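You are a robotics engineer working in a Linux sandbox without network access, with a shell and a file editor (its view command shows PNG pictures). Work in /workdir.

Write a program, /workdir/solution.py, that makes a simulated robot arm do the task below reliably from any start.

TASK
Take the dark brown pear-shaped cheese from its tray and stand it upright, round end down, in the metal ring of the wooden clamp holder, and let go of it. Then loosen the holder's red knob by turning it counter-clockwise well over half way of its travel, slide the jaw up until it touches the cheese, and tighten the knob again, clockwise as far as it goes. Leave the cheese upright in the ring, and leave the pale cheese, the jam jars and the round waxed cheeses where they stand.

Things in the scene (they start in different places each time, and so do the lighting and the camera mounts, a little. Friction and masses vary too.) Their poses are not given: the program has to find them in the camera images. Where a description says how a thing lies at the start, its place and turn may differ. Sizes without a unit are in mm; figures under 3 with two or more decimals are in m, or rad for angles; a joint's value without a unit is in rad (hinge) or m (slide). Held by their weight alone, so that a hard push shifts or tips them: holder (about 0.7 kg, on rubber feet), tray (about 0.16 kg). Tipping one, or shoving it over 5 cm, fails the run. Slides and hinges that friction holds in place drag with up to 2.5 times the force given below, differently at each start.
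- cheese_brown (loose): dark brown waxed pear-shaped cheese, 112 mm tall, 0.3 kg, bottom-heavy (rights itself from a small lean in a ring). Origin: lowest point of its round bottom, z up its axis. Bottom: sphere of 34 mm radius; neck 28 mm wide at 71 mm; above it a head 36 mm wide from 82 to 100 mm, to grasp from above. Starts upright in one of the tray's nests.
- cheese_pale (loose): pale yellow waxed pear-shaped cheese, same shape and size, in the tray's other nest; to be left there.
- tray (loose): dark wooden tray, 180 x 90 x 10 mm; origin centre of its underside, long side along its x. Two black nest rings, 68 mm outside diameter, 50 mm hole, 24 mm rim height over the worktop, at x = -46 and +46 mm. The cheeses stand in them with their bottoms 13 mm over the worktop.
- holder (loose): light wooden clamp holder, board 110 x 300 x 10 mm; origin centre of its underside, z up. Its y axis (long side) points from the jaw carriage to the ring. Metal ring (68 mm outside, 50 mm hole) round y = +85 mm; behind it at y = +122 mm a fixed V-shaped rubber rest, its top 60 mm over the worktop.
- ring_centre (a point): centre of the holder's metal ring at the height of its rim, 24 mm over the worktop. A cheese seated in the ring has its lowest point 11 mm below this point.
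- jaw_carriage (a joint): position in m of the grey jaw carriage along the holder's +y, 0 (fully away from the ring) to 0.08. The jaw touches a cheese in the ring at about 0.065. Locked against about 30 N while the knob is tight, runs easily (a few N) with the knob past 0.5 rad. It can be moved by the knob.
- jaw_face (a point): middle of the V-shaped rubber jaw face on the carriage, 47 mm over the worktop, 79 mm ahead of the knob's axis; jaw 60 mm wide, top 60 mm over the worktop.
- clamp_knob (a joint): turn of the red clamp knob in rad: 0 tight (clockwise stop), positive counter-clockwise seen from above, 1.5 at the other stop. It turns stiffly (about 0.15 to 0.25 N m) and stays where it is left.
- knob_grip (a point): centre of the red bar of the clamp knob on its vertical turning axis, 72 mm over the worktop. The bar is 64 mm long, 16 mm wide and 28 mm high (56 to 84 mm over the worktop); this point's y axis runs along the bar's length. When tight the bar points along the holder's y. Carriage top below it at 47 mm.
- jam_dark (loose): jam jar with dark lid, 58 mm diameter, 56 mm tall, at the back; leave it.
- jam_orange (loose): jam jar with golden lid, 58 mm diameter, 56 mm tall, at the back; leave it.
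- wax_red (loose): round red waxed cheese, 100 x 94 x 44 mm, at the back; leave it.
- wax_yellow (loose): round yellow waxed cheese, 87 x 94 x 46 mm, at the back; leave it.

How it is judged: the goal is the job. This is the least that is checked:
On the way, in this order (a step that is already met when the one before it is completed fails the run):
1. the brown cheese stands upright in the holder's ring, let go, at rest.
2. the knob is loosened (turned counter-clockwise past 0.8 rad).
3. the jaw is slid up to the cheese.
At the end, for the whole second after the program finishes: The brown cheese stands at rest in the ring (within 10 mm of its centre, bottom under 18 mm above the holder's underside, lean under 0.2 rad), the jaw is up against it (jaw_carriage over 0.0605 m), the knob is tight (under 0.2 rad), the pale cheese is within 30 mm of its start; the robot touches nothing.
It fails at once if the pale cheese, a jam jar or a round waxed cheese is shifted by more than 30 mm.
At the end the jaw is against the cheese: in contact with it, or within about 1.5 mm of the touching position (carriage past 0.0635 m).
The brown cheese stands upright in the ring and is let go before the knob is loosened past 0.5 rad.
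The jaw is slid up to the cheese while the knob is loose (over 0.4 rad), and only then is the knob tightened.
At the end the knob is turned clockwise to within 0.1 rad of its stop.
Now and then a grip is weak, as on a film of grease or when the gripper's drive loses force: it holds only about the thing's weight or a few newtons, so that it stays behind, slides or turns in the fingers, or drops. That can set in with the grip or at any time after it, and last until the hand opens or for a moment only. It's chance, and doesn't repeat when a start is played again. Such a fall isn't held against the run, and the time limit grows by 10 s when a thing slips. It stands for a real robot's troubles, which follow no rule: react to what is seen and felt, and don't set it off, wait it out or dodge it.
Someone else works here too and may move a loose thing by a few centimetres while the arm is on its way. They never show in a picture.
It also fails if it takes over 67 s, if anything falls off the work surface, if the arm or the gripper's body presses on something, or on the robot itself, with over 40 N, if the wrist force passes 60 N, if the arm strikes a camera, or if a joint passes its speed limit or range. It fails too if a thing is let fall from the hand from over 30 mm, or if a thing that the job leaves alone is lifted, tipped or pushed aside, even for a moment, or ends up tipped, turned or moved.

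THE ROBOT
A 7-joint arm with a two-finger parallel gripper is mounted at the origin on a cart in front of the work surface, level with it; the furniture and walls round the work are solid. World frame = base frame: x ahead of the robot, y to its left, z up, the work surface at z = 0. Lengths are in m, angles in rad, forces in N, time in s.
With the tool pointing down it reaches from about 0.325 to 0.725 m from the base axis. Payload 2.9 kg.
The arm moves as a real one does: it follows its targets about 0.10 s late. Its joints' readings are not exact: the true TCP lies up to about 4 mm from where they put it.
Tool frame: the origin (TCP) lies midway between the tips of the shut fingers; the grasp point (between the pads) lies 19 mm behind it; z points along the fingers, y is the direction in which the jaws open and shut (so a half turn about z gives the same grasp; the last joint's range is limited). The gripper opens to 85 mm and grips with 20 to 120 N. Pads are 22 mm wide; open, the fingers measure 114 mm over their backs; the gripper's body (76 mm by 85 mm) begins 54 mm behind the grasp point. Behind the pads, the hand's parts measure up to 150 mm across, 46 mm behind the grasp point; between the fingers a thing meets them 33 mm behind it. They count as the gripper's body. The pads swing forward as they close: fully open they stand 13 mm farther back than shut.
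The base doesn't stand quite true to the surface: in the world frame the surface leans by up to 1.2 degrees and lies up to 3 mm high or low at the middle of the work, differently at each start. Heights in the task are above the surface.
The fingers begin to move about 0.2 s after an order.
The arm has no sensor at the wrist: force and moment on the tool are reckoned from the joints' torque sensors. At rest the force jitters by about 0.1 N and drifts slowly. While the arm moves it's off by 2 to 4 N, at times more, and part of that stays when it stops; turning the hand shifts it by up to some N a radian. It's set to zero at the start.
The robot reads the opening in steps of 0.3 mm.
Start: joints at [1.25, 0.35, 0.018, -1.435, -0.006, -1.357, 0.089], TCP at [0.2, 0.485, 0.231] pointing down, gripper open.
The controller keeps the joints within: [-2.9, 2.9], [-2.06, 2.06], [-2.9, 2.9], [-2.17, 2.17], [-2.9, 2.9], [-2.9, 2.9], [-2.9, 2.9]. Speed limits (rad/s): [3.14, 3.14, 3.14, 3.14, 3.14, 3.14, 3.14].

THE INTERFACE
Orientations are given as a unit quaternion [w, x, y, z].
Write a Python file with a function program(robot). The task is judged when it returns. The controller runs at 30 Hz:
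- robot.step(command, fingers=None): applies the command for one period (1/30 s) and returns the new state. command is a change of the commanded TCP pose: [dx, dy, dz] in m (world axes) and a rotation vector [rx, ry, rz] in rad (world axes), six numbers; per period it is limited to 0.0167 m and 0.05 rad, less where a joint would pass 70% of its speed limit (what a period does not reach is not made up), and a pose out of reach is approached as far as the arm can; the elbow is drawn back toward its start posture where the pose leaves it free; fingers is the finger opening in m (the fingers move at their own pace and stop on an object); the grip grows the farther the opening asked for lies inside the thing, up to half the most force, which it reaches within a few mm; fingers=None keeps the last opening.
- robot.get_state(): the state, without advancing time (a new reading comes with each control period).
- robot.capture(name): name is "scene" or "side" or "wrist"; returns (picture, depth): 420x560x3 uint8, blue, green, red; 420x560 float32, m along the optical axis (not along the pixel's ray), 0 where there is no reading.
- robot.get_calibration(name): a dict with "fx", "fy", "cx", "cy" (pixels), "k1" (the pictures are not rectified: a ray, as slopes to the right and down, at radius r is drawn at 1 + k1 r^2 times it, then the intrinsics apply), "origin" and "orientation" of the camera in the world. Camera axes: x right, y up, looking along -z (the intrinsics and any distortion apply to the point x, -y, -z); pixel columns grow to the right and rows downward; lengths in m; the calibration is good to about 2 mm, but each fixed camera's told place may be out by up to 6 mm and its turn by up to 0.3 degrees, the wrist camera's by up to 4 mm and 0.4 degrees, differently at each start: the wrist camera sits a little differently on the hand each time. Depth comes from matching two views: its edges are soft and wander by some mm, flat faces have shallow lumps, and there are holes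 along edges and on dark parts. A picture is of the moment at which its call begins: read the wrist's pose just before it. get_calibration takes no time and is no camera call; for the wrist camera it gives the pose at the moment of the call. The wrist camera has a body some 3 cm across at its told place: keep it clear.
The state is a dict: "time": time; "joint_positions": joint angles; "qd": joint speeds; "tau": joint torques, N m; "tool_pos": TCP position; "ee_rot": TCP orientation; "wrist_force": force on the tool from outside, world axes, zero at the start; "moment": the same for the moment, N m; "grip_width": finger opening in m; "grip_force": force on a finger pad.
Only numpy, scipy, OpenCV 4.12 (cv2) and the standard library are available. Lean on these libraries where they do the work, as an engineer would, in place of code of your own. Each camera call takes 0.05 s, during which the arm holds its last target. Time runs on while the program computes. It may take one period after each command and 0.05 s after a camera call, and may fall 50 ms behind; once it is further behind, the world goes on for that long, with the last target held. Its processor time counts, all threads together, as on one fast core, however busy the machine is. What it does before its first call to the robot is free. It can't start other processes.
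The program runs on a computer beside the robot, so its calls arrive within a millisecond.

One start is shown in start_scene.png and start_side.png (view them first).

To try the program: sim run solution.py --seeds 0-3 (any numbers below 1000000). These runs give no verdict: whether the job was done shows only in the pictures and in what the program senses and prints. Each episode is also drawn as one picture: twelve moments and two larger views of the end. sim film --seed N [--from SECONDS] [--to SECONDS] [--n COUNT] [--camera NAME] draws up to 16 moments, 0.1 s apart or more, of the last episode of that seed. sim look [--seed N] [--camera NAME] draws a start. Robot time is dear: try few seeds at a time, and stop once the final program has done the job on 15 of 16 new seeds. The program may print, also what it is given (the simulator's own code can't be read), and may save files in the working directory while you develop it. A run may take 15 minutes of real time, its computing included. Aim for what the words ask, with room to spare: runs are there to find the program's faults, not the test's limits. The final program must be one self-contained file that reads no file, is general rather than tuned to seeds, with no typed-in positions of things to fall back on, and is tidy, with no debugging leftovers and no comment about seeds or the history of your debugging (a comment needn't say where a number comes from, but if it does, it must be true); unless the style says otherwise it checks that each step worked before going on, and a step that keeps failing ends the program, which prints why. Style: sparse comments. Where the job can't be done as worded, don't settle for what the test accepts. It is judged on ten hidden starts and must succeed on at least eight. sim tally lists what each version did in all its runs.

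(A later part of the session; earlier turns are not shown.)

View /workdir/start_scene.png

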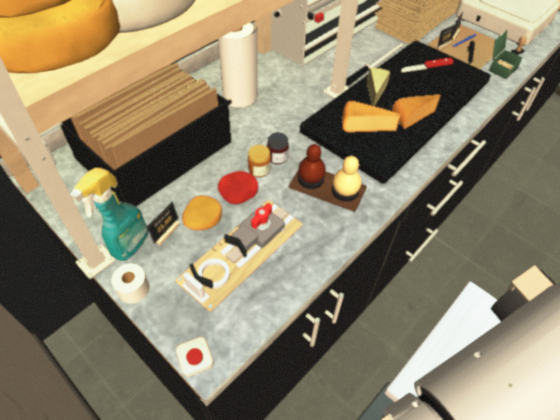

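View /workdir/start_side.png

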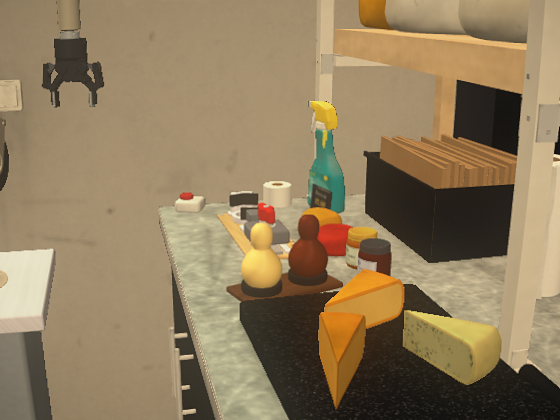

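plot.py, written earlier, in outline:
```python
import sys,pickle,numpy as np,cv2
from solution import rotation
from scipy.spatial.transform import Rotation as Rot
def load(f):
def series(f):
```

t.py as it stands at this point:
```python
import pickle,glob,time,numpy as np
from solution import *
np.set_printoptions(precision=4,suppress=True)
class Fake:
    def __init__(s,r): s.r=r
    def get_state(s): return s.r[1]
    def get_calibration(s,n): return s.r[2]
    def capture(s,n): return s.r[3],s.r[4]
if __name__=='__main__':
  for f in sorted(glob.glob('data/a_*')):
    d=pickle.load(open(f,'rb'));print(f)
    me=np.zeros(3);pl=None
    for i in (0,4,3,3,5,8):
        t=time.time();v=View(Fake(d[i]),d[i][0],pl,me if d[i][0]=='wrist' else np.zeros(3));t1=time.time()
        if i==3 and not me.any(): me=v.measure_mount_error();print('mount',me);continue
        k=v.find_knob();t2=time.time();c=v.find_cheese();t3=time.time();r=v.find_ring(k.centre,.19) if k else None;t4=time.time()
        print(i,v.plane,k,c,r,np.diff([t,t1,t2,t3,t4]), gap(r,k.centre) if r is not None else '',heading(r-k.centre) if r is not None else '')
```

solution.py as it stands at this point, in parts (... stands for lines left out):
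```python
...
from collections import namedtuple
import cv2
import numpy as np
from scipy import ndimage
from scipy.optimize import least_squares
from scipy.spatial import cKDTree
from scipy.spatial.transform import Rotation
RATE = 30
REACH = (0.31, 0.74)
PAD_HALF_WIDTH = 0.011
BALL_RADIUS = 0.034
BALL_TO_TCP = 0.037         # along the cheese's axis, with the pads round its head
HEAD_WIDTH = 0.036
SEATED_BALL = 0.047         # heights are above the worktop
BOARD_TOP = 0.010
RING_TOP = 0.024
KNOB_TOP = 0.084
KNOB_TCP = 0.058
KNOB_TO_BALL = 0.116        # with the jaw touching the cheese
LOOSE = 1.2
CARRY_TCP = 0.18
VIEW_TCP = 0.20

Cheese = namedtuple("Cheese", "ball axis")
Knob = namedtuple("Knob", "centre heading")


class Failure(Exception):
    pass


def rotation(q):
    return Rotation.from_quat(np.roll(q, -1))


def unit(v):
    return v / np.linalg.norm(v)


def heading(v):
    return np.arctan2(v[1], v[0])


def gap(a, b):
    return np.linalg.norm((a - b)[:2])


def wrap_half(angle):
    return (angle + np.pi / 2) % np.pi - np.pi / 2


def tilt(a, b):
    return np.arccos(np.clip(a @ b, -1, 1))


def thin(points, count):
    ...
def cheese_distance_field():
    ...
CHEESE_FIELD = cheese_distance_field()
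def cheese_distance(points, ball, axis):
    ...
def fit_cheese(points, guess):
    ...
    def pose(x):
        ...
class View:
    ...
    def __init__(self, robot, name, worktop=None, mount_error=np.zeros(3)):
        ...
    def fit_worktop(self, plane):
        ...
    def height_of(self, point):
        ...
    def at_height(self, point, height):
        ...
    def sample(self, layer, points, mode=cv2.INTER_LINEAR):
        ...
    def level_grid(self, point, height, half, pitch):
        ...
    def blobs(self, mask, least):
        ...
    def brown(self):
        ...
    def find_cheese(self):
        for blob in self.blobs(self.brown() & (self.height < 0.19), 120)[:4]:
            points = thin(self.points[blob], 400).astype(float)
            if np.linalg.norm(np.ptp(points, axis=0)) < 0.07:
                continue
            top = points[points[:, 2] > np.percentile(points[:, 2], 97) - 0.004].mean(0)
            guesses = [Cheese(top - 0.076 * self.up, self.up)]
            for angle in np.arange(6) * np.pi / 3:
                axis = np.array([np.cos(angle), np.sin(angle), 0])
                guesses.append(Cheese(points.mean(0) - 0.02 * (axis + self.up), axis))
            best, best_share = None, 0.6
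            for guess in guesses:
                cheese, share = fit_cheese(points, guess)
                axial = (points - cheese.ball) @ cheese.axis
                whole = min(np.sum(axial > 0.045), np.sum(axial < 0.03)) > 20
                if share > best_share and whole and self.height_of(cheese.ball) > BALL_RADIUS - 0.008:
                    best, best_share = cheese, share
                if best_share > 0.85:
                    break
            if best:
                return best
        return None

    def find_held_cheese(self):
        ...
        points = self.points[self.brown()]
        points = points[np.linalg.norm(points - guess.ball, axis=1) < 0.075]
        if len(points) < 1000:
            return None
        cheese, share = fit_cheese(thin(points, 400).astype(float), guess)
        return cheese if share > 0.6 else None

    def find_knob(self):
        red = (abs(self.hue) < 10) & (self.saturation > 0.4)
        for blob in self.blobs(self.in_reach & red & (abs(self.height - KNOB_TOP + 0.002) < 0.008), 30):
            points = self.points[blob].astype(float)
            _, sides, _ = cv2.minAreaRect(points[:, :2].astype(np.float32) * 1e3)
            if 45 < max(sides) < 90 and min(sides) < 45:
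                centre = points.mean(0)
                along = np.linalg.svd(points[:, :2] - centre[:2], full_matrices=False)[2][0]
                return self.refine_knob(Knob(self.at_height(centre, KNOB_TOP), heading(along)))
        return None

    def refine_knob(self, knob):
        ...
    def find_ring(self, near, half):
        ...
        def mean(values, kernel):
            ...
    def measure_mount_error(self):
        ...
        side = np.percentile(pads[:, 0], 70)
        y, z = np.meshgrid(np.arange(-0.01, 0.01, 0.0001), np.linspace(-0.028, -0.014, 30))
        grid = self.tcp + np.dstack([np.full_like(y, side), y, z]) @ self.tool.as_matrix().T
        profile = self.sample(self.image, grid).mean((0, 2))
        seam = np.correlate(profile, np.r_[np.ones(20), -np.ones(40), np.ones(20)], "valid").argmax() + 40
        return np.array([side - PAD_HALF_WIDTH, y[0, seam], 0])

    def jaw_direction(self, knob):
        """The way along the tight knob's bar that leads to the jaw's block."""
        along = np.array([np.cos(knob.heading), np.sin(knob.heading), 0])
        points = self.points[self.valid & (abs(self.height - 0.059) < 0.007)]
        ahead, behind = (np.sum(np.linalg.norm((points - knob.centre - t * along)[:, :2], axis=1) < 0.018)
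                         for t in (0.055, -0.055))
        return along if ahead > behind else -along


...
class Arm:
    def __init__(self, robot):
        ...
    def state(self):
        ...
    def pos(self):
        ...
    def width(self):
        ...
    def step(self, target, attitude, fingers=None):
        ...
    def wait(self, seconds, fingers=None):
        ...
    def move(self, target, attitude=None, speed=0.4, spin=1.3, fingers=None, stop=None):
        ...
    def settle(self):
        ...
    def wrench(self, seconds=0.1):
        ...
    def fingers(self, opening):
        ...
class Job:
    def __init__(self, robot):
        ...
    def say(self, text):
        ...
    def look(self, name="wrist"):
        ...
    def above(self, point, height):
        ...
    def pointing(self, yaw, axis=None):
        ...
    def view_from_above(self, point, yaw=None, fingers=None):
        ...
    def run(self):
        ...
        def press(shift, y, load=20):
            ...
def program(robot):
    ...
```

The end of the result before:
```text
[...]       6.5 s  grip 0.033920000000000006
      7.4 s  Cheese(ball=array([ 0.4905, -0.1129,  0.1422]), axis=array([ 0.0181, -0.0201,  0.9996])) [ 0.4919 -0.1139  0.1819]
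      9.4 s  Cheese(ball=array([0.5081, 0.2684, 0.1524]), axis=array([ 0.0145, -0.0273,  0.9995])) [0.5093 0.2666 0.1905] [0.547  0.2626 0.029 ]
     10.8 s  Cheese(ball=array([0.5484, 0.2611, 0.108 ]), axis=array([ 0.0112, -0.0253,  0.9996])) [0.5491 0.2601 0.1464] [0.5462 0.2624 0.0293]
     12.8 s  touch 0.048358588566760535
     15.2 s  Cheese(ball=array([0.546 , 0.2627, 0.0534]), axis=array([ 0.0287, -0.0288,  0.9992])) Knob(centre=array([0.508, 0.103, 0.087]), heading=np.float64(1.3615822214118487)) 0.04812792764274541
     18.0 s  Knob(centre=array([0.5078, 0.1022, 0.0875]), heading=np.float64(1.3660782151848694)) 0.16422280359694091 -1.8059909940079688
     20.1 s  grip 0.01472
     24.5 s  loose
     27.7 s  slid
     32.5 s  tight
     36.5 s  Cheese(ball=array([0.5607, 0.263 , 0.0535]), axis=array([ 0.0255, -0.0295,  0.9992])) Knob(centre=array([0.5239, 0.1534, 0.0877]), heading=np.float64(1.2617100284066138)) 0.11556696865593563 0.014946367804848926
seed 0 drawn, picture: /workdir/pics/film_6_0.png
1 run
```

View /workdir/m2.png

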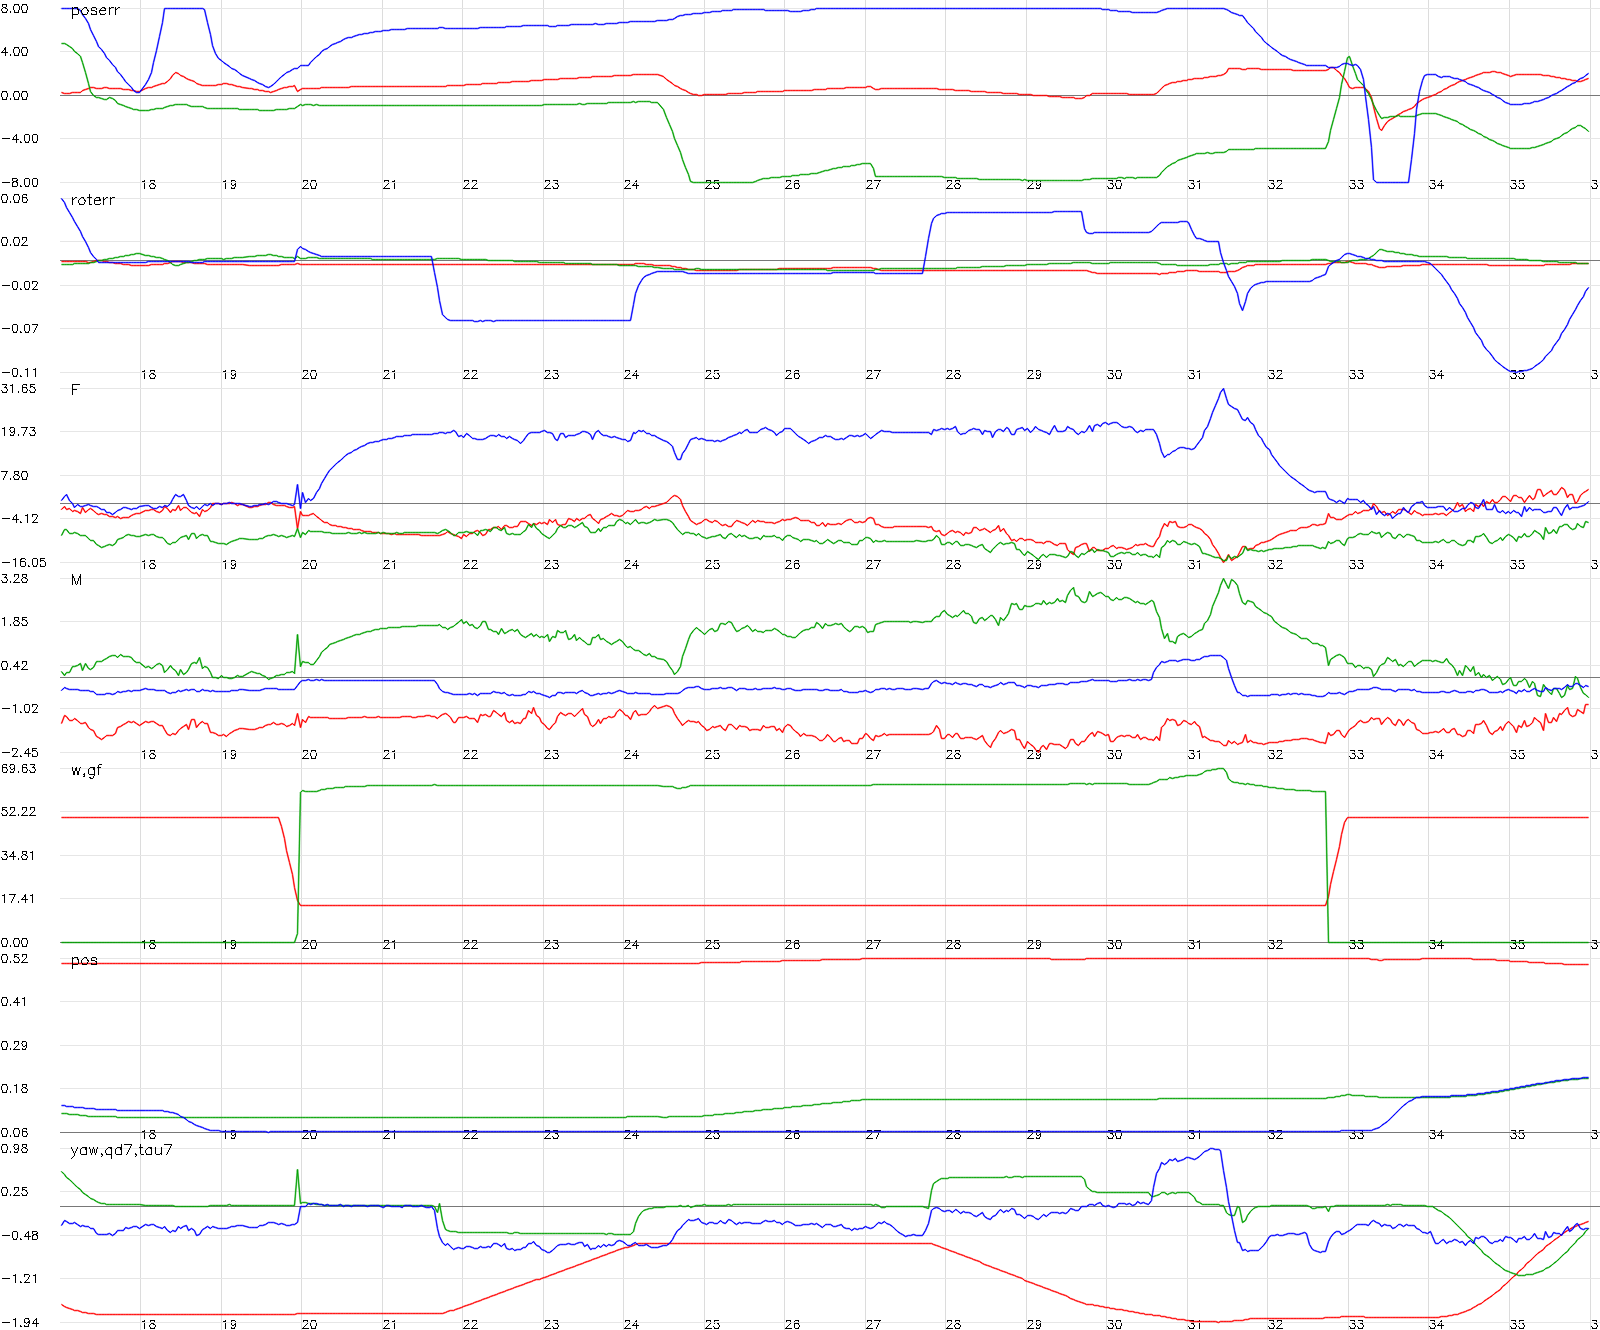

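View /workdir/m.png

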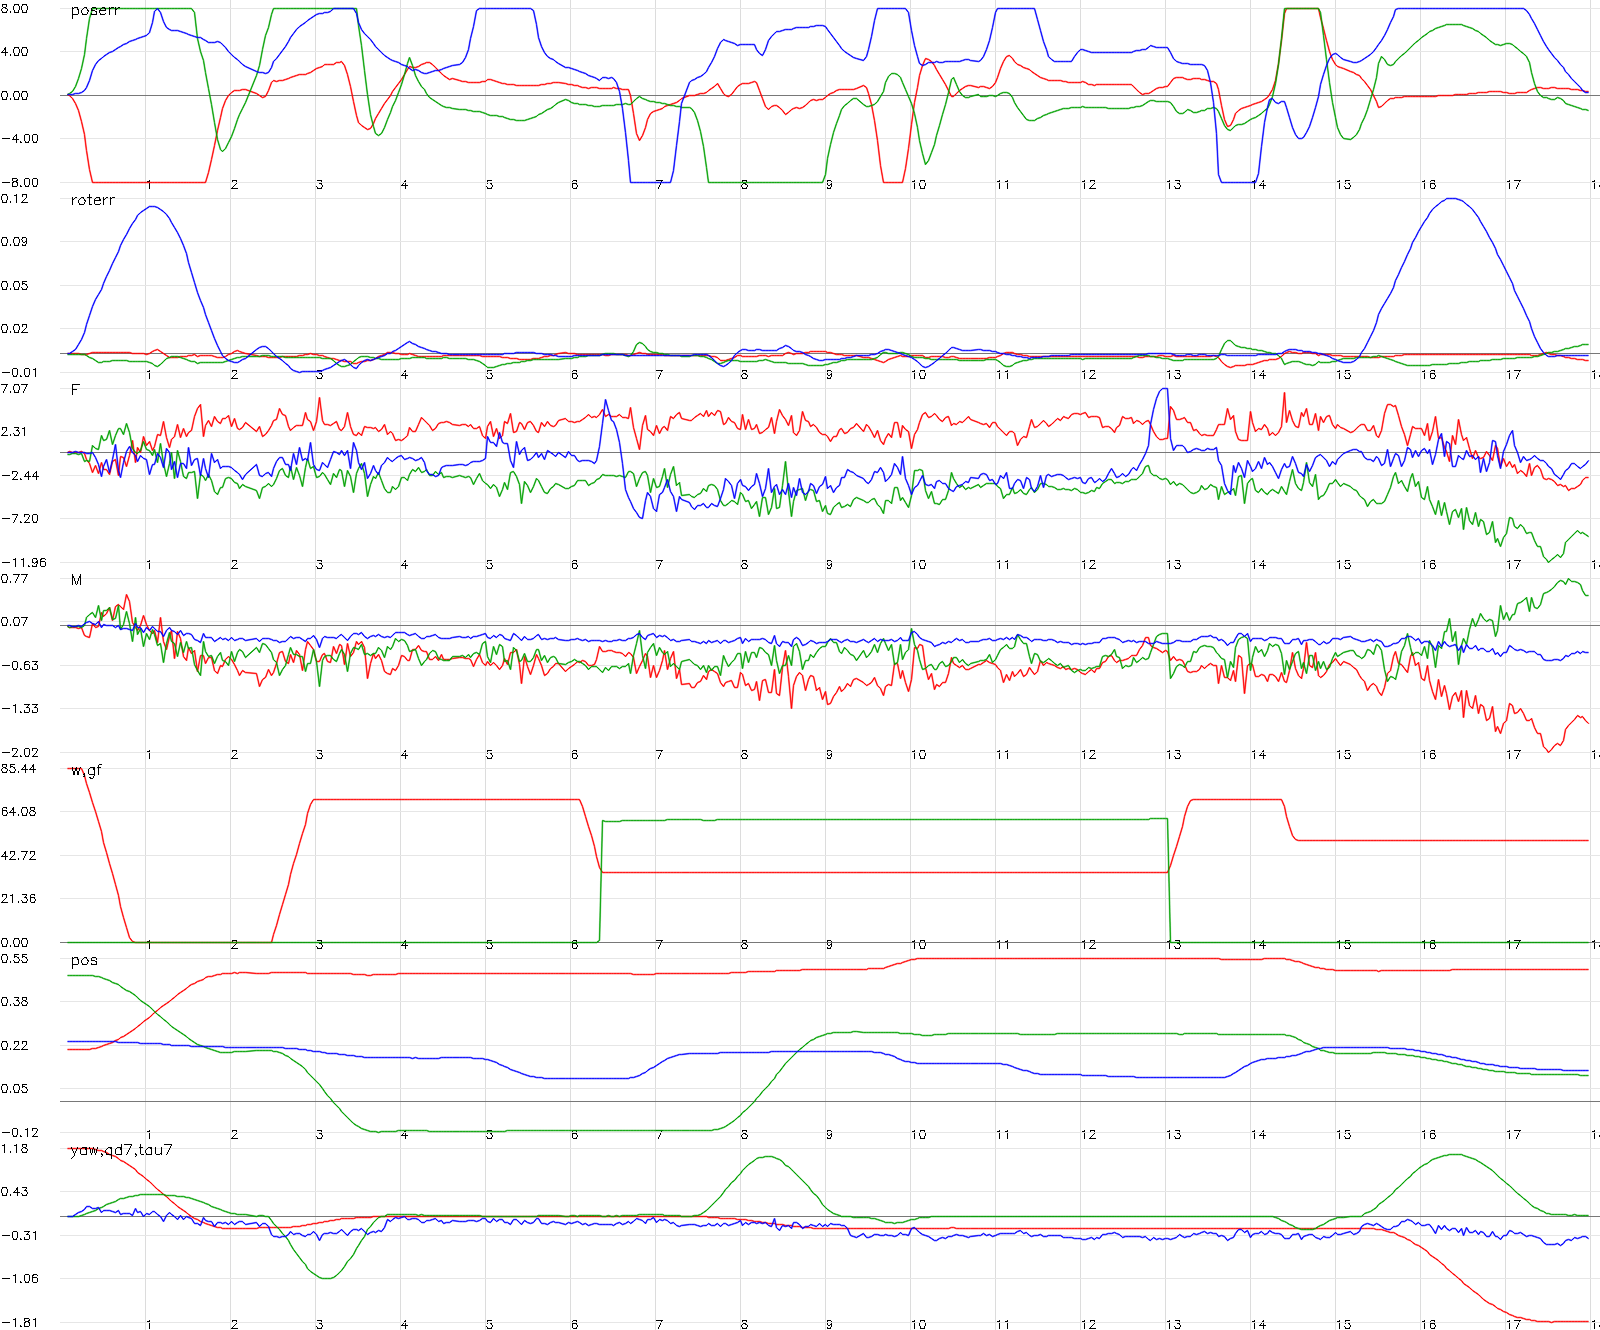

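```bash
cd /workdir; cat > shots.py <<'E'
import sys
from plot import *
log,shots=load(sys.argv[1]);a=int(sys.argv[2]) if len(sys.argv)>2 else 0
ims=[]
for s in shots[a:a+12]:
    im=s[3].copy();cv2.putText(im,'%d %.1f'%(a+len(ims),s[1]['time']),(5,20),0,.7,(0,255,255),2);ims.append(cv2.resize(im,None,fx=.75,fy=.75))
while len(ims)%4: ims.append(ims[0]*0)
cv2.imwrite('m.png',np.vstack([np.hstack(ims[i:i+4]) for i in range(0,len(ims),4)]))
E
python3 shots.py data/r_6938.pkl 2
```

View /workdir/m.png

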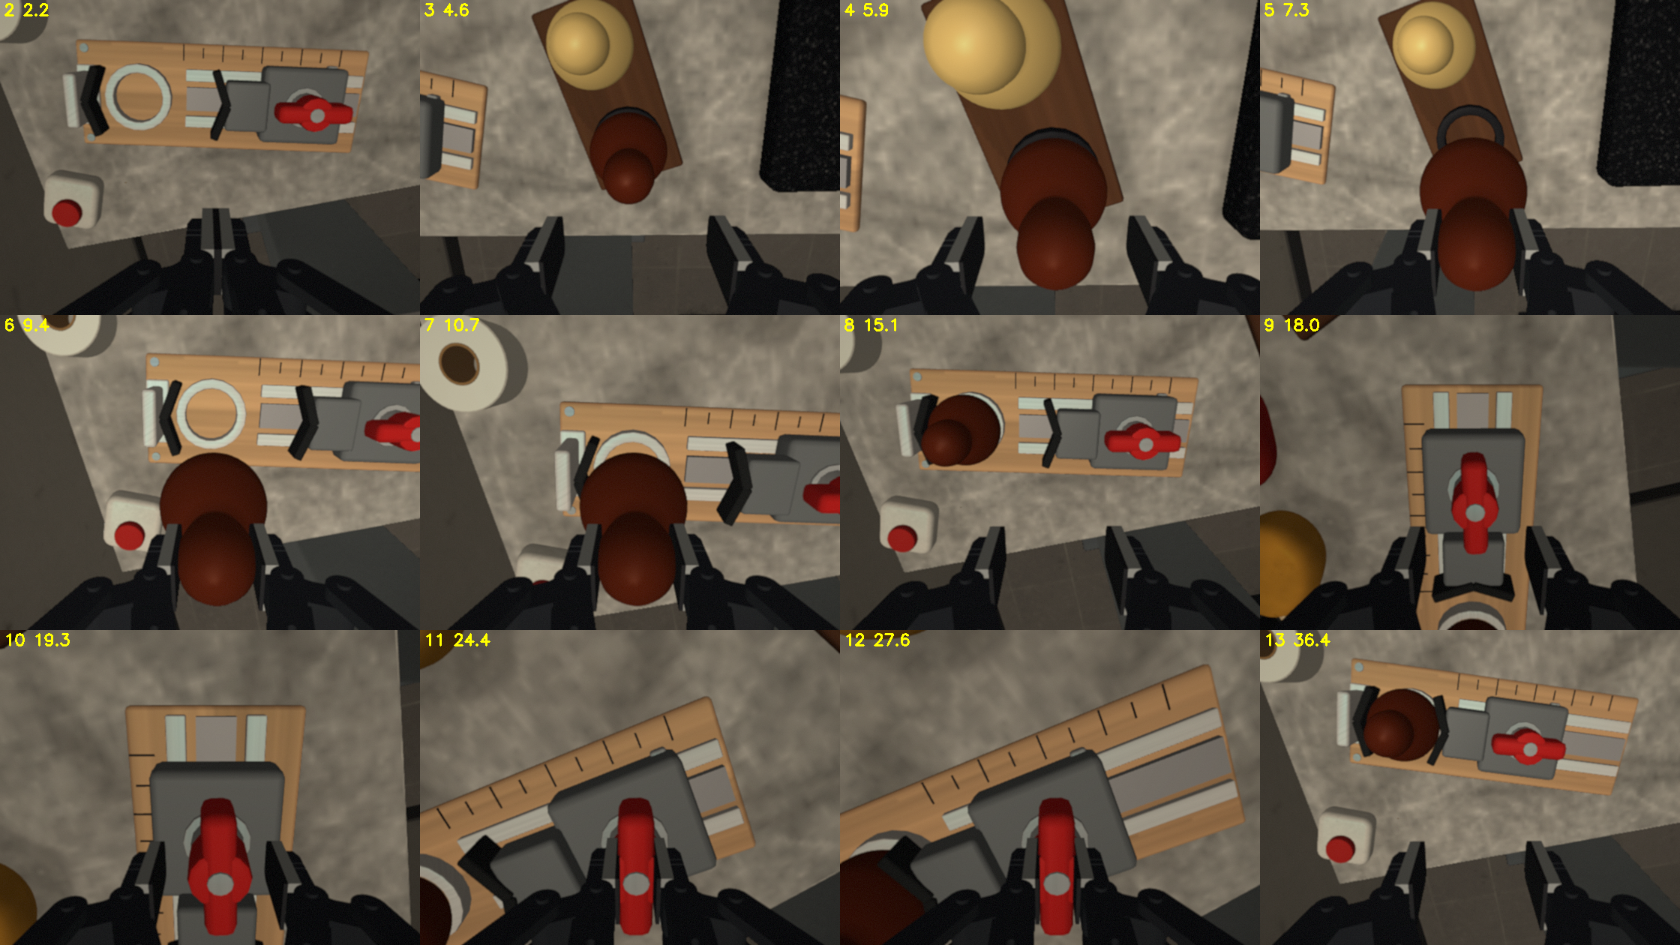

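```bash
cd /workdir; python3 - <<'E'
s=open('solution.py').read()
s=s[:s.index("    def jaw_direction(self")]
s=s.replace('''KNOB_TCP = 0.058
KNOB_TO_BALL = 0.116        # with the jaw touching the cheese
LOOSE = 1.2
CARRY_TCP = 0.18
VIEW_TCP = 0.20
''','''KNOB_TCP = 0.059
CARRY_TCP = 0.20
VIEW_TCP = 0.20

BAR_WIDTH = 0.016
JAW_SHUT = 0.116            # knob axis to the ball's centre with the jaw touching the cheese
JAW_TOLERANCE = 0.0013
LOOSE = 1.25
TIGHT = 0.06
PRESS = 26.0                # unloaded, the holder's feet slip before the knob turns
FIRM_GRIP = 25.0
TRIES = 4
''')
s=s.replace('''class Failure(Exception):
    pass
''','''class Failure(Exception):
    """The job cannot go on."""


class Setback(Exception):
    """A step went wrong and can be tried again."""
''')
s=s.replace('''def wrap_half(angle):
    return (angle + np.pi / 2) % np.pi - np.pi / 2
''','''def direction(angle):
    return np.array([np.cos(angle), np.sin(angle), 0])


def nearest(angle, reference, period):
    """The angle, shifted by whole periods to lie nearest the reference."""
    return angle + period * np.round((reference - angle) / period)
''')
s=s.replace('''            for angle in np.arange(6) * np.pi / 3:
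                axis = np.array([np.cos(angle), np.sin(angle), 0])
''','''            for axis in map(direction, np.arange(6) * np.pi / 3):
''')
s=s.replace("best, best_share = None, 0.6","best, best_share = None, 0.7")
s=s.replace('''    def find_knob(self):''','''    def find_ball(self, near):
        """Centre of the seated cheese's round bottom, from whatever part of it shows."""
        near = self.at_height(near, SEATED_BALL)
        points = self.points[self.brown() & (self.height < SEATED_BALL + 0.024)]
        points = thin(points[np.linalg.norm(points - near, axis=1) < 0.065], 400).astype(float)
        if len(points) < 200:
            return None
        fit = least_squares(lambda ball: np.linalg.norm(points - ball, axis=1) - BALL_RADIUS, near,
                            loss="soft_l1", f_scale=0.0005, x_scale=0.01)
        return fit.x if np.mean(abs(fit.fun) < 0.002) > 0.6 else None

    def find_knob(self):''')
s=s.replace('''                centre = points.mean(0)
                along =''','''                points = points[self.height[blob] > np.percentile(self.height[blob], 80) - 0.003]
                centre = points.mean(0)
                along =''')
s+='''    def jaw_side(self, knob):
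        """Heading along the tight knob's bar that leads to the jaw's block."""
        points = self.points[self.valid & (abs(self.height - 0.059) < 0.007)]

        def block(angle):
            return np.sum(np.linalg.norm((points - knob.centre - 0.055 * direction(angle))[:, :2], axis=1) < 0.018)

        return max(knob.heading, knob.heading + np.pi, key=block)

    def holder_heading(self, knob_centre, guess):
        """Heading of the holder's long side, from the straight edges of its board and rails."""
        grid = self.level_grid(knob_centre, BOARD_TOP, 0.13, 0.001)
        height = self.sample(self.height, grid, cv2.INTER_NEAREST)
        valid = self.sample(self.valid.astype(np.uint8), grid, cv2.INTER_NEAREST) > 0
        usable = ndimage.minimum_filter(ndimage.maximum_filter(valid, 3), 9)
        usable &= ~ndimage.maximum_filter(valid & (height > 0.02), 9)
        usable &= abs((grid - knob_centre) @ direction(guess + np.pi / 2)) < 0.075
        image = self.sample(self.image, grid).astype(np.float32)
        dx, dy = (ndimage.gaussian_filter(image, (1.5, 1.5, 0), order)[usable] for order in ((1, 0, 0), (0, 1, 0)))
        edges = ((dx + 1j * dy) ** 2).sum(-1)
        angle = np.angle(np.sum(edges ** 2 / (abs(edges) + 1))) / 4
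        aligned = abs(np.sin(np.angle(edges) - 2 * angle)) < 0.25
        return nearest(np.angle(np.sum(edges[aligned] ** 2 / (abs(edges[aligned]) + 1))) / 4, guess, np.pi / 2)


# ---------------------------------------------------------------- motion

class Arm:
    def __init__(self, robot):
        self.robot = robot
        self.target, self.attitude = self.pos.copy(), rotation(self.state["ee_rot"])

    @property
    def state(self):
        return self.robot.get_state()

    @property
    def pos(self):
        return self.state["tool_pos"]

    def step(self, target, attitude, fingers=None):
        command = np.r_[target - self.target, (attitude * self.attitude.inv()).as_rotvec()]
        self.target, self.attitude = np.array(target), attitude
        return self.robot.step(command, fingers)

    def wait(self, seconds, fingers=None):
        return [self.robot.step(np.zeros(6), fingers) for _ in range(max(1, round(seconds * RATE)))]

    def move(self, target, attitude=None, speed=0.4, fingers=None, stop=None):
        """A smooth straight move with the given peak speed; returns False if stop(state) cut it short."""
        start, first = self.target, self.attitude
        shift = target - start
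        turn = np.zeros(3) if attitude is None else (attitude * first.inv()).as_rotvec()
        length = np.linalg.norm(shift)
        seconds = max(1.875 * length / speed, 1.35 * np.linalg.norm(turn), 2.6 * np.sqrt(length), 0.2)
        for s in smooth_steps(seconds):
            state = self.step(start + s * shift, Rotation.from_rotvec(s * turn) * first, fingers)
            if stop and stop(state):
                return False
        return True

    def settle(self):
        recent = [s["tool_pos"] for s in self.wait(0.17)]
        for _ in range(RATE // 2):
            if np.ptp(recent[-4:], axis=0).max() < 0.0006:
                break
            recent.append(self.wait(0)[0]["tool_pos"])

    def trim(self, goal):
        """Takes up the sideways error that the arm is left with at rest."""
        self.settle()
        error = (goal - self.pos) * [1, 1, 0]
        if np.linalg.norm(error) > 0.0012:
            self.move(self.target + error)
            self.settle()

    def force(self):
        return np.mean([s["wrist_force"] for s in self.wait(0.1)], axis=0)

    def descend(self, goal, attitude=None, watch=None):
        """Moves to goal, but backs off if the hand meets something on the way."""
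        start, rest = self.target, self.force()
        if not self.move(goal, attitude, speed=0.12, stop=lambda s: s["wrist_force"][2] - rest[2] > 9):
            self.move(start)
            raise Setback("the hand met something on the way down")

    def fingers(self, opening):
        """Orders an opening and waits until the fingers have stopped."""
        widths = [s["grip_width"] for s in self.wait(0.37, opening)]
        for _ in range(2 * RATE):
            if np.ptp(widths[-4:]) < 0.0005:
                break
            widths.append(self.wait(0)[0]["grip_width"])

    def holds(self, width, tolerance):
        return abs(self.state["grip_width"] - width) < tolerance and self.state["grip_force"] > FIRM_GRIP


def smooth_steps(seconds):
    t = np.linspace(0, 1, int(seconds * RATE) + 2)[1:]
    return t ** 3 * (10 - 15 * t + 6 * t * t)


def pointing(yaw, axis):
    """Tool attitude with the fingers pointing against axis and the wrist camera toward yaw."""
    y = unit(np.cross(direction(yaw), axis))
    return Rotation.from_matrix(np.c_[np.cross(axis, y), y, -axis])


class KnobGrip:
    """Works the knob while pressing the holder down onto its feet."""

    def __init__(self, arm, yaw, up):
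        self.arm, self.yaw, self.up = arm, yaw, up
        self.load = PRESS
        self.rest = arm.force()
        arm.fingers(0)
        self.level = arm.pos @ up

    @property
    def actual_yaw(self):
        return nearest(heading(rotation(self.arm.state["ee_rot"]).apply([1, 0, 0])), self.yaw, 2 * np.pi)

    def step(self, shift=0.0, yielding=0.0):
        force = self.arm.state["wrist_force"] - self.rest
        sideways = np.dot(yielding, force * [1, 1, 0])
        give = np.clip(3e-5 * (force[2] - self.load), -5e-4, 5e-4) * self.up + np.clip(4e-5 * sideways, -3e-4, 3e-4)
        return self.arm.step(self.arm.target + shift + give, pointing(self.yaw, self.up))

    def firm_step(self, shift=0.0, yielding=0.0):
        state = self.step(shift, yielding)
        if not self.arm.holds(BAR_WIDTH, 0.003) or self.level - self.arm.pos @ self.up > 0.006:
            raise Setback("the grip on the knob is not firm")
        return state

    def press(self, load):
        self.load = load
        for _ in range(round(0.8 * RATE)):
            self.firm_step(yielding=1.0)

    def turn(self, yaw):
        start = self.yaw
        for s in smooth_steps(0.3 + 1.4 * abs(yaw - start)):
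            self.yaw = start + s * (yaw - start)
            self.firm_step()
        for _ in range(4):
            self.firm_step()

    def slide(self, along, distance):
        """Pushes the carriage until it stalls about that far ahead; returns whether it did."""
        self.rest = np.r_[self.arm.force()[:2], self.rest[2]]
        across = np.cross(self.up, along)
        start, travel, pushed = self.arm.pos, [0.0], 0.0
        while pushed < distance + 0.025 and travel[-1] < distance + 0.003:
            stride = np.clip(0.07 * (distance - travel[-1]), 0.0003, min(0.0012, 0.0002 * (len(travel) + 1)))
            pushed += stride
            state = self.firm_step(stride * along, np.outer(across, across))
            travel.append((state["tool_pos"] - start) @ along)
            push = (self.rest - state["wrist_force"]) @ along
            stalled = len(travel) > 15 and travel[-1] - travel[-9] < 0.0005
            if push > 22 or (stalled and travel[-1] > distance - 0.003):
                return True
        return False

    def turn_to_stop(self, stop_yaw):
        """Turns clockwise until the torque steps up at the stop, which is expected at stop_yaw."""
        torques = []
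        while self.actual_yaw > stop_yaw - 0.04 and self.yaw > stop_yaw - 0.12:
            rate = np.clip(3 * (self.yaw - stop_yaw - 0.04), 0.14, min(0.9, 0.14 * (len(torques) + 1)))
            self.yaw -= rate / RATE
            torques.append(self.firm_step()["moment"][2])
            if len(torques) > 8 and self.actual_yaw < stop_yaw + 0.05:
                if np.mean(torques[-2:]) - np.median(torques[-16:-4]) > 0.25:
                    break
        self.yaw = self.actual_yaw

    def release(self):
        self.yaw, self.load = self.actual_yaw, 0.0
        for _ in range(round(0.6 * RATE)):
            self.step()
        self.arm.fingers(0.05)


# ---------------------------------------------------------------- the job

class Job:
    def __init__(self, robot):
        self.robot, self.arm = robot, Arm(robot)
        self.worktop, self.mount_error = None, np.zeros(3)
        self.view = self.up = None
        self.knob = self.ring = self.ball = self.holder_yaw = None

    def say(self, text):
        print(f"{self.arm.state['time']:5.1f} s  {text}")

    def look(self, name="wrist"):
        self.view = View(self.robot, name, self.worktop, self.mount_error * (name == "wrist"))
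        return self.view

    def above(self, point, height):
        return self.view.at_height(point, height)

    @property
    def view_yaw(self):
        """Puts the wrist camera on the holder's far side, with the board across the picture."""
        return nearest(self.holder_yaw + np.pi / 2, heading(self.knob.centre), np.pi)

    def rise(self, height, **options):
        if self.view.height_of(self.arm.target) < height - 0.005:
            return self.arm.move(self.above(self.arm.target, height), **options)
        return True

    def view_from_above(self, point, fingers=None):
        self.rise(0.15, fingers=fingers)
        spot = self.above(point - 0.02 * direction(self.view_yaw), VIEW_TCP)
        self.arm.move(spot, pointing(self.view_yaw, self.up), fingers=fingers)
        self.arm.wait(0.15)
        return self.look()

    def view_holder(self, fingers=None):
        return self.view_from_above((self.knob.centre + self.ring) / 2, fingers)

    def retry(self, goal, attempt):
        for _ in range(TRIES):
            try:
                return attempt()
            except Setback as reason:
                self.say(f"could not {goal}: {reason}")
        raise Failure(f"could not {goal} in {TRIES} tries")

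    def run(self):
        self.retry("survey the worktop", self.survey)
        self.retry("calibrate the wrist camera", self.calibrate)
        self.retry("stand the cheese in the ring", self.seat_cheese)
        self.retry("clamp the cheese", self.clamp)

    def survey(self):
        view = self.look("scene")
        self.knob, cheese = view.find_knob(), view.find_cheese()
        if not self.knob or not cheese:
            raise Setback("the knob or the brown cheese is not in the scene picture")
        self.worktop, self.up, self.ball = view.plane, view.up, cheese.ball
        self.holder_yaw = view.jaw_side(self.knob)
        self.ring = self.above(self.knob.centre + 0.17 * direction(self.holder_yaw), RING_TOP)

    def calibrate(self):
        self.mount_error = np.zeros(3)
        self.mount_error = self.view_holder(fingers=0).measure_mount_error()
        self.worktop = None
        view = self.look()
        self.worktop, self.up = view.plane, view.up
        self.locate_knob()
        self.locate_ring()

    def locate_knob(self):
        knob = self.view.find_knob()
        if not knob:
            raise Setback("the knob is not in sight")
        self.knob, self.holder_yaw = knob, self.view.holder_heading(knob.centre, self.holder_yaw)

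    def locate_ring(self):
        ring = self.view.find_ring(self.ring, 0.06)
        if ring is None:
            raise Setback("the ring is not in sight")
        self.ring = ring

    # ---- cheese

    def locate_cheese(self):
        """Finds the cheese wherever it is: under the hand, else in a fixed camera's picture."""
        for name in ("wrist", "scene", "side"):
            cheese = self.look(name).find_cheese()
            if cheese:
                self.ball = cheese.ball
                return cheese
        raise Setback("the brown cheese is not in sight")

    def is_seated(self, cheese):
        """Whether the cheese stands upright in the ring, judged against the knob in the same picture."""
        self.locate_knob()
        offset = cheese.ball - self.knob.centre
        return (abs(offset @ direction(self.holder_yaw + np.pi / 2)) < 0.007
                and 0.105 < offset @ direction(self.holder_yaw) < 0.19
                and abs(self.view.height_of(cheese.ball) - SEATED_BALL) < 0.005
                and tilt(cheese.axis, self.up) < 0.12)

    def seat_cheese(self):
        self.pick_cheese()
        try:
            self.place_cheese()
        except Setback:
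            if not self.arm.holds(HEAD_WIDTH, 0.008):
                self.arm.fingers(0.07)
                self.rise(VIEW_TCP)
                self.locate_cheese()
            raise
        self.view_holder(fingers=0.05)
        cheese = self.locate_cheese()
        if not self.is_seated(cheese):
            raise Setback("it does not stand upright in the ring")
        self.say(f"the cheese stands in the ring {tilt(cheese.axis, self.up):.3f} {self.view.height_of(cheese.ball):.4f}")

    def pick_cheese(self):
        arm = self.arm
        if arm.holds(HEAD_WIDTH, 0.008):
            return
        self.rise(0.165, fingers=0.07)
        for _ in range(6):
            aim = self.ball
            arm.move(self.above(aim, 0.165), pointing(self.view_yaw, self.up), fingers=0.07)
            arm.settle()
            cheese = self.locate_cheese()
            self.say(f"{cheese}")
            if gap(aim, cheese.ball) < 0.012:
                break
        else:
            raise Setback("the cheese keeps moving")
        grasp = cheese.ball + BALL_TO_TCP * cheese.axis
        arm.descend(grasp, pointing(self.view_yaw, cheese.axis))
        arm.trim(grasp)
        between = self.look().find_held_cheese()
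        if not between or gap(between.ball + BALL_TO_TCP * between.axis, arm.pos) > 0.005:
            raise Setback("the cheese is not between the fingers")
        arm.fingers(0.02)
        if not arm.holds(HEAD_WIDTH, 0.006):
            arm.fingers(0.07)
            raise Setback("the grip on the cheese is not firm")

    def carry(self, target, attitude=None, speed=0.4):
        if not self.arm.move(target, attitude, speed, stop=lambda s: s["grip_width"] < HEAD_WIDTH - 0.012):
            raise Setback("the cheese slipped from the fingers")

    def held_cheese(self):
        """Pose of the cheese in the tool's frame."""
        view = self.look()
        cheese = view.find_held_cheese()
        if not cheese:
            raise Setback("the cheese is not in the hand")
        return Cheese(view.tool.inv().apply(cheese.ball - view.tcp), view.tool.inv().apply(cheese.axis))

    def place_cheese(self):
        arm = self.arm
        self.carry(self.above(arm.target, CARRY_TCP), speed=0.3)
        self.held_cheese()
        self.carry(self.above(self.ring - 0.035 * direction(self.view_yaw), CARRY_TCP), pointing(self.view_yaw, self.up))
        for _ in range(TRIES):
            arm.settle()
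            held = self.held_cheese()
            aim = self.ring
            self.locate_ring()
            self.say(f"{held} {self.ring}")
            level = pointing(self.view_yaw, self.up)
            attitude = Rotation.align_vectors([self.up], [level.apply(held.axis)])[0] * level
            offset = -attitude.apply(held.ball)
            if gap(aim, self.ring) < 0.004 and gap(arm.pos - offset, self.ring) < 0.008:
                break
            self.carry(self.above(self.ring, 0.105) + offset, attitude)
        else:
            raise Setback("the ring keeps moving")
        poised = self.above(self.ring, SEATED_BALL + 0.007) + offset - 0.001 * direction(self.holder_yaw)
        arm.descend(poised, attitude)
        arm.trim(poised)
        rest = arm.force()
        while arm.state["wrist_force"][2] - rest[2] < 3.5 and self.view.height_of(arm.pos - offset) > SEATED_BALL - 0.006:
            arm.step(arm.target - 0.0004 * self.up, arm.attitude)
        self.say(f"touch {self.view.height_of(arm.pos - offset):.4f} {(arm.pos - offset - self.ring)}")
        arm.fingers(0.07)

    # ---- clamp

    def read_clamp(self):
        """The knob's turn and the jaw's distance from the cheese, from a picture of the whole holder."""
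        cheese = self.view.find_cheese()
        if not cheese or not self.is_seated(cheese):
            raise Setback("the cheese is not seen upright in the ring")
        self.ring = self.above(cheese.ball, RING_TOP)
        return self.knob_turn(), gap(self.above(cheese.ball, KNOB_TOP), self.knob.centre) - JAW_SHUT

    def knob_turn(self):
        return nearest(self.knob.heading - self.holder_yaw, 0.75, np.pi)

    def clamp(self):
        try:
            self.work_clamp(self.read_clamp()[1])
        finally:
            self.view_holder(fingers=0.05)
        turn, jaw_gap = self.read_clamp()
        self.say(f"knob at {turn:.3f} rad, jaw {jaw_gap * 1e3:.1f} mm from the cheese")
        if turn > TIGHT or jaw_gap > JAW_TOLERANCE:
            raise Setback("the clamp is not shut")

    def tight_yaw(self):
        """The tool's yaw on the tight knob, chosen so that the whole turn suits the last joint."""
        return nearest(self.holder_yaw, heading(self.knob.centre) - LOOSE / 2, np.pi)

    def reach_knob(self):
        arm = self.arm
        for _ in range(TRIES):
            aim = self.knob.centre
            arm.move(self.above(aim, 0.12), pointing(self.tight_yaw() + self.knob_turn(), self.up), fingers=0.05)
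            arm.settle()
            self.look()
            self.locate_knob()
            if gap(aim, self.knob.centre) < 0.008:
                break
        else:
            raise Setback("the holder keeps moving")
        yaw, grasp = self.tight_yaw() + self.knob_turn(), self.above(self.knob.centre, KNOB_TCP)
        arm.descend(grasp, pointing(yaw, self.up))
        arm.trim(grasp)
        self.look()
        self.locate_knob()
        self.say(f"at knob {self.above(self.knob.centre, KNOB_TCP) - arm.pos} {self.knob_turn():.3f} {self.holder_yaw:.3f}")
        if gap(self.knob.centre, arm.pos) > 0.004:
            raise Setback("the knob is not between the fingers")
        return yaw

    def work_clamp(self, jaw_gap):
        grip = KnobGrip(self.arm, self.reach_knob(), self.up)
        try:
            grip.press(PRESS)
            if jaw_gap > JAW_TOLERANCE:
                self.loosen(grip)
            if grip.actual_yaw - self.tight_yaw() > 0.6:
                self.shut_jaw(grip, jaw_gap)
            grip.turn_to_stop(self.tight_yaw())
            self.say(f"stop at {grip.actual_yaw - self.tight_yaw():.3f}")
        finally:
            grip.release()

    def loosen(self, grip):
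        for stage in (0.15, 0.6, LOOSE):
            if grip.actual_yaw - self.tight_yaw() > stage:
                continue
            before = self.holder_yaw
            grip.turn(self.tight_yaw() + stage)
            self.holder_yaw = self.look().holder_heading(self.arm.pos, before)
            self.say(f"turned {self.holder_yaw - before:.3f}")
            if abs(self.holder_yaw - before) > 0.04:
                if grip.load > PRESS:
                    raise Setback("the holder turns with the knob")
                grip.press(1.4 * PRESS)
        turn = grip.actual_yaw - self.tight_yaw()
        if turn < 1.0:
            raise Setback("the knob is not loose")
        self.say(f"the knob is loose, at {turn:.2f} rad")

    def shut_jaw(self, grip, jaw_gap):
        for _ in range(TRIES):
            along = unit(self.above(self.arm.pos + direction(self.holder_yaw), 0) - self.above(self.arm.pos, 0))
            stalled = grip.slide(along, jaw_gap)
            view = self.look()
            self.locate_knob()
            ball = view.find_ball(self.knob.centre + JAW_SHUT * along)
            if ball is None and not stalled:
                break
            if ball is not None:
                jaw_gap = gap(self.above(ball, KNOB_TOP), self.knob.centre) - JAW_SHUT
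            self.say(f"slid {stalled} {ball} {jaw_gap:.4f} {self.holder_yaw:.3f}")
            if ball is None or jaw_gap < (2 if stalled else 1) * JAW_TOLERANCE:
                self.say("the jaw is against the cheese")
                return
        raise Setback("the jaw did not reach the cheese")


def program(robot):
    try:
        Job(robot).run()
    except Failure as reason:
        print(f"Stopped: {reason}")
'''
open('solution.py','w').write(s)
E
cat > t2.py <<'E'
from t import *
from plot import load
log,shots=load('data/r_6938.pkl')
for i in (2,8,9,10,11,12,13):
    v=View(Fake(shots[i]),'wrist',np.array([-0.0074,0.0151,0.005]),np.array([.0001,.001,0]));k=v.find_knob();t=time.time()
    h=v.holder_heading(k.centre,1.4);t=time.time()-t
    b=v.find_ball(np.array([.546,.2627,.05]))
    print(i,k,h,t,b,gap(v.at_height(b,KNOB_TOP),k.centre) if b is not None else 0, heading(v.at_height(b,KNOB_TOP)-k.centre) if b is not None else 0)
E
python3 t2.py
```

```text
2 Knob(centre=array([0.51, 0.1 , 0.09]), heading=np.float64(1.3521629901703478)) 1.3356584 0.02421855926513672 None 0 0
8 Knob(centre=array([0.51, 0.1 , 0.09]), heading=np.float64(1.3779335407477817)) 1.3358152 0.022782325744628906 [0.55 0.26 0.05] 0.1639011675576191 1.3355982125070363
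9 Knob(centre=array([0.51, 0.1 , 0.09]), heading=np.float64(1.36529730107954)) 1.3377368 0.02096247673034668 [0.55 0.26 0.05] 0.1636077436018004 1.3362906658045288
10 Knob(centre=array([0.51, 0.1 , 0.09]), heading=np.float64(1.3585167176582313)) 1.333636 0.04027891159057617 None 0 0
11 Knob(centre=array([0.51, 0.1 , 0.09]), heading=np.float64(2.528171165621333)) 1.3371135 0.034265756607055664 [0.55 0.26 0.05] 0.16393242989359735 1.337614279235408
12 Knob(centre=array([0.52, 0.15, 0.09]), heading=np.float64(2.5305271202982524)) 1.3364247 0.03505969047546387 [0.55 0.26 0.05] 0.11549255849545818 1.3424485898541128
13 Knob(centre=array([0.52, 0.15, 0.09]), heading=np.float64(1.2674423535764245)) 1.2397182 0.0352938175201416 [0.56 0.26 0.05] 0.11487229621115046 1.2421489465155973
```

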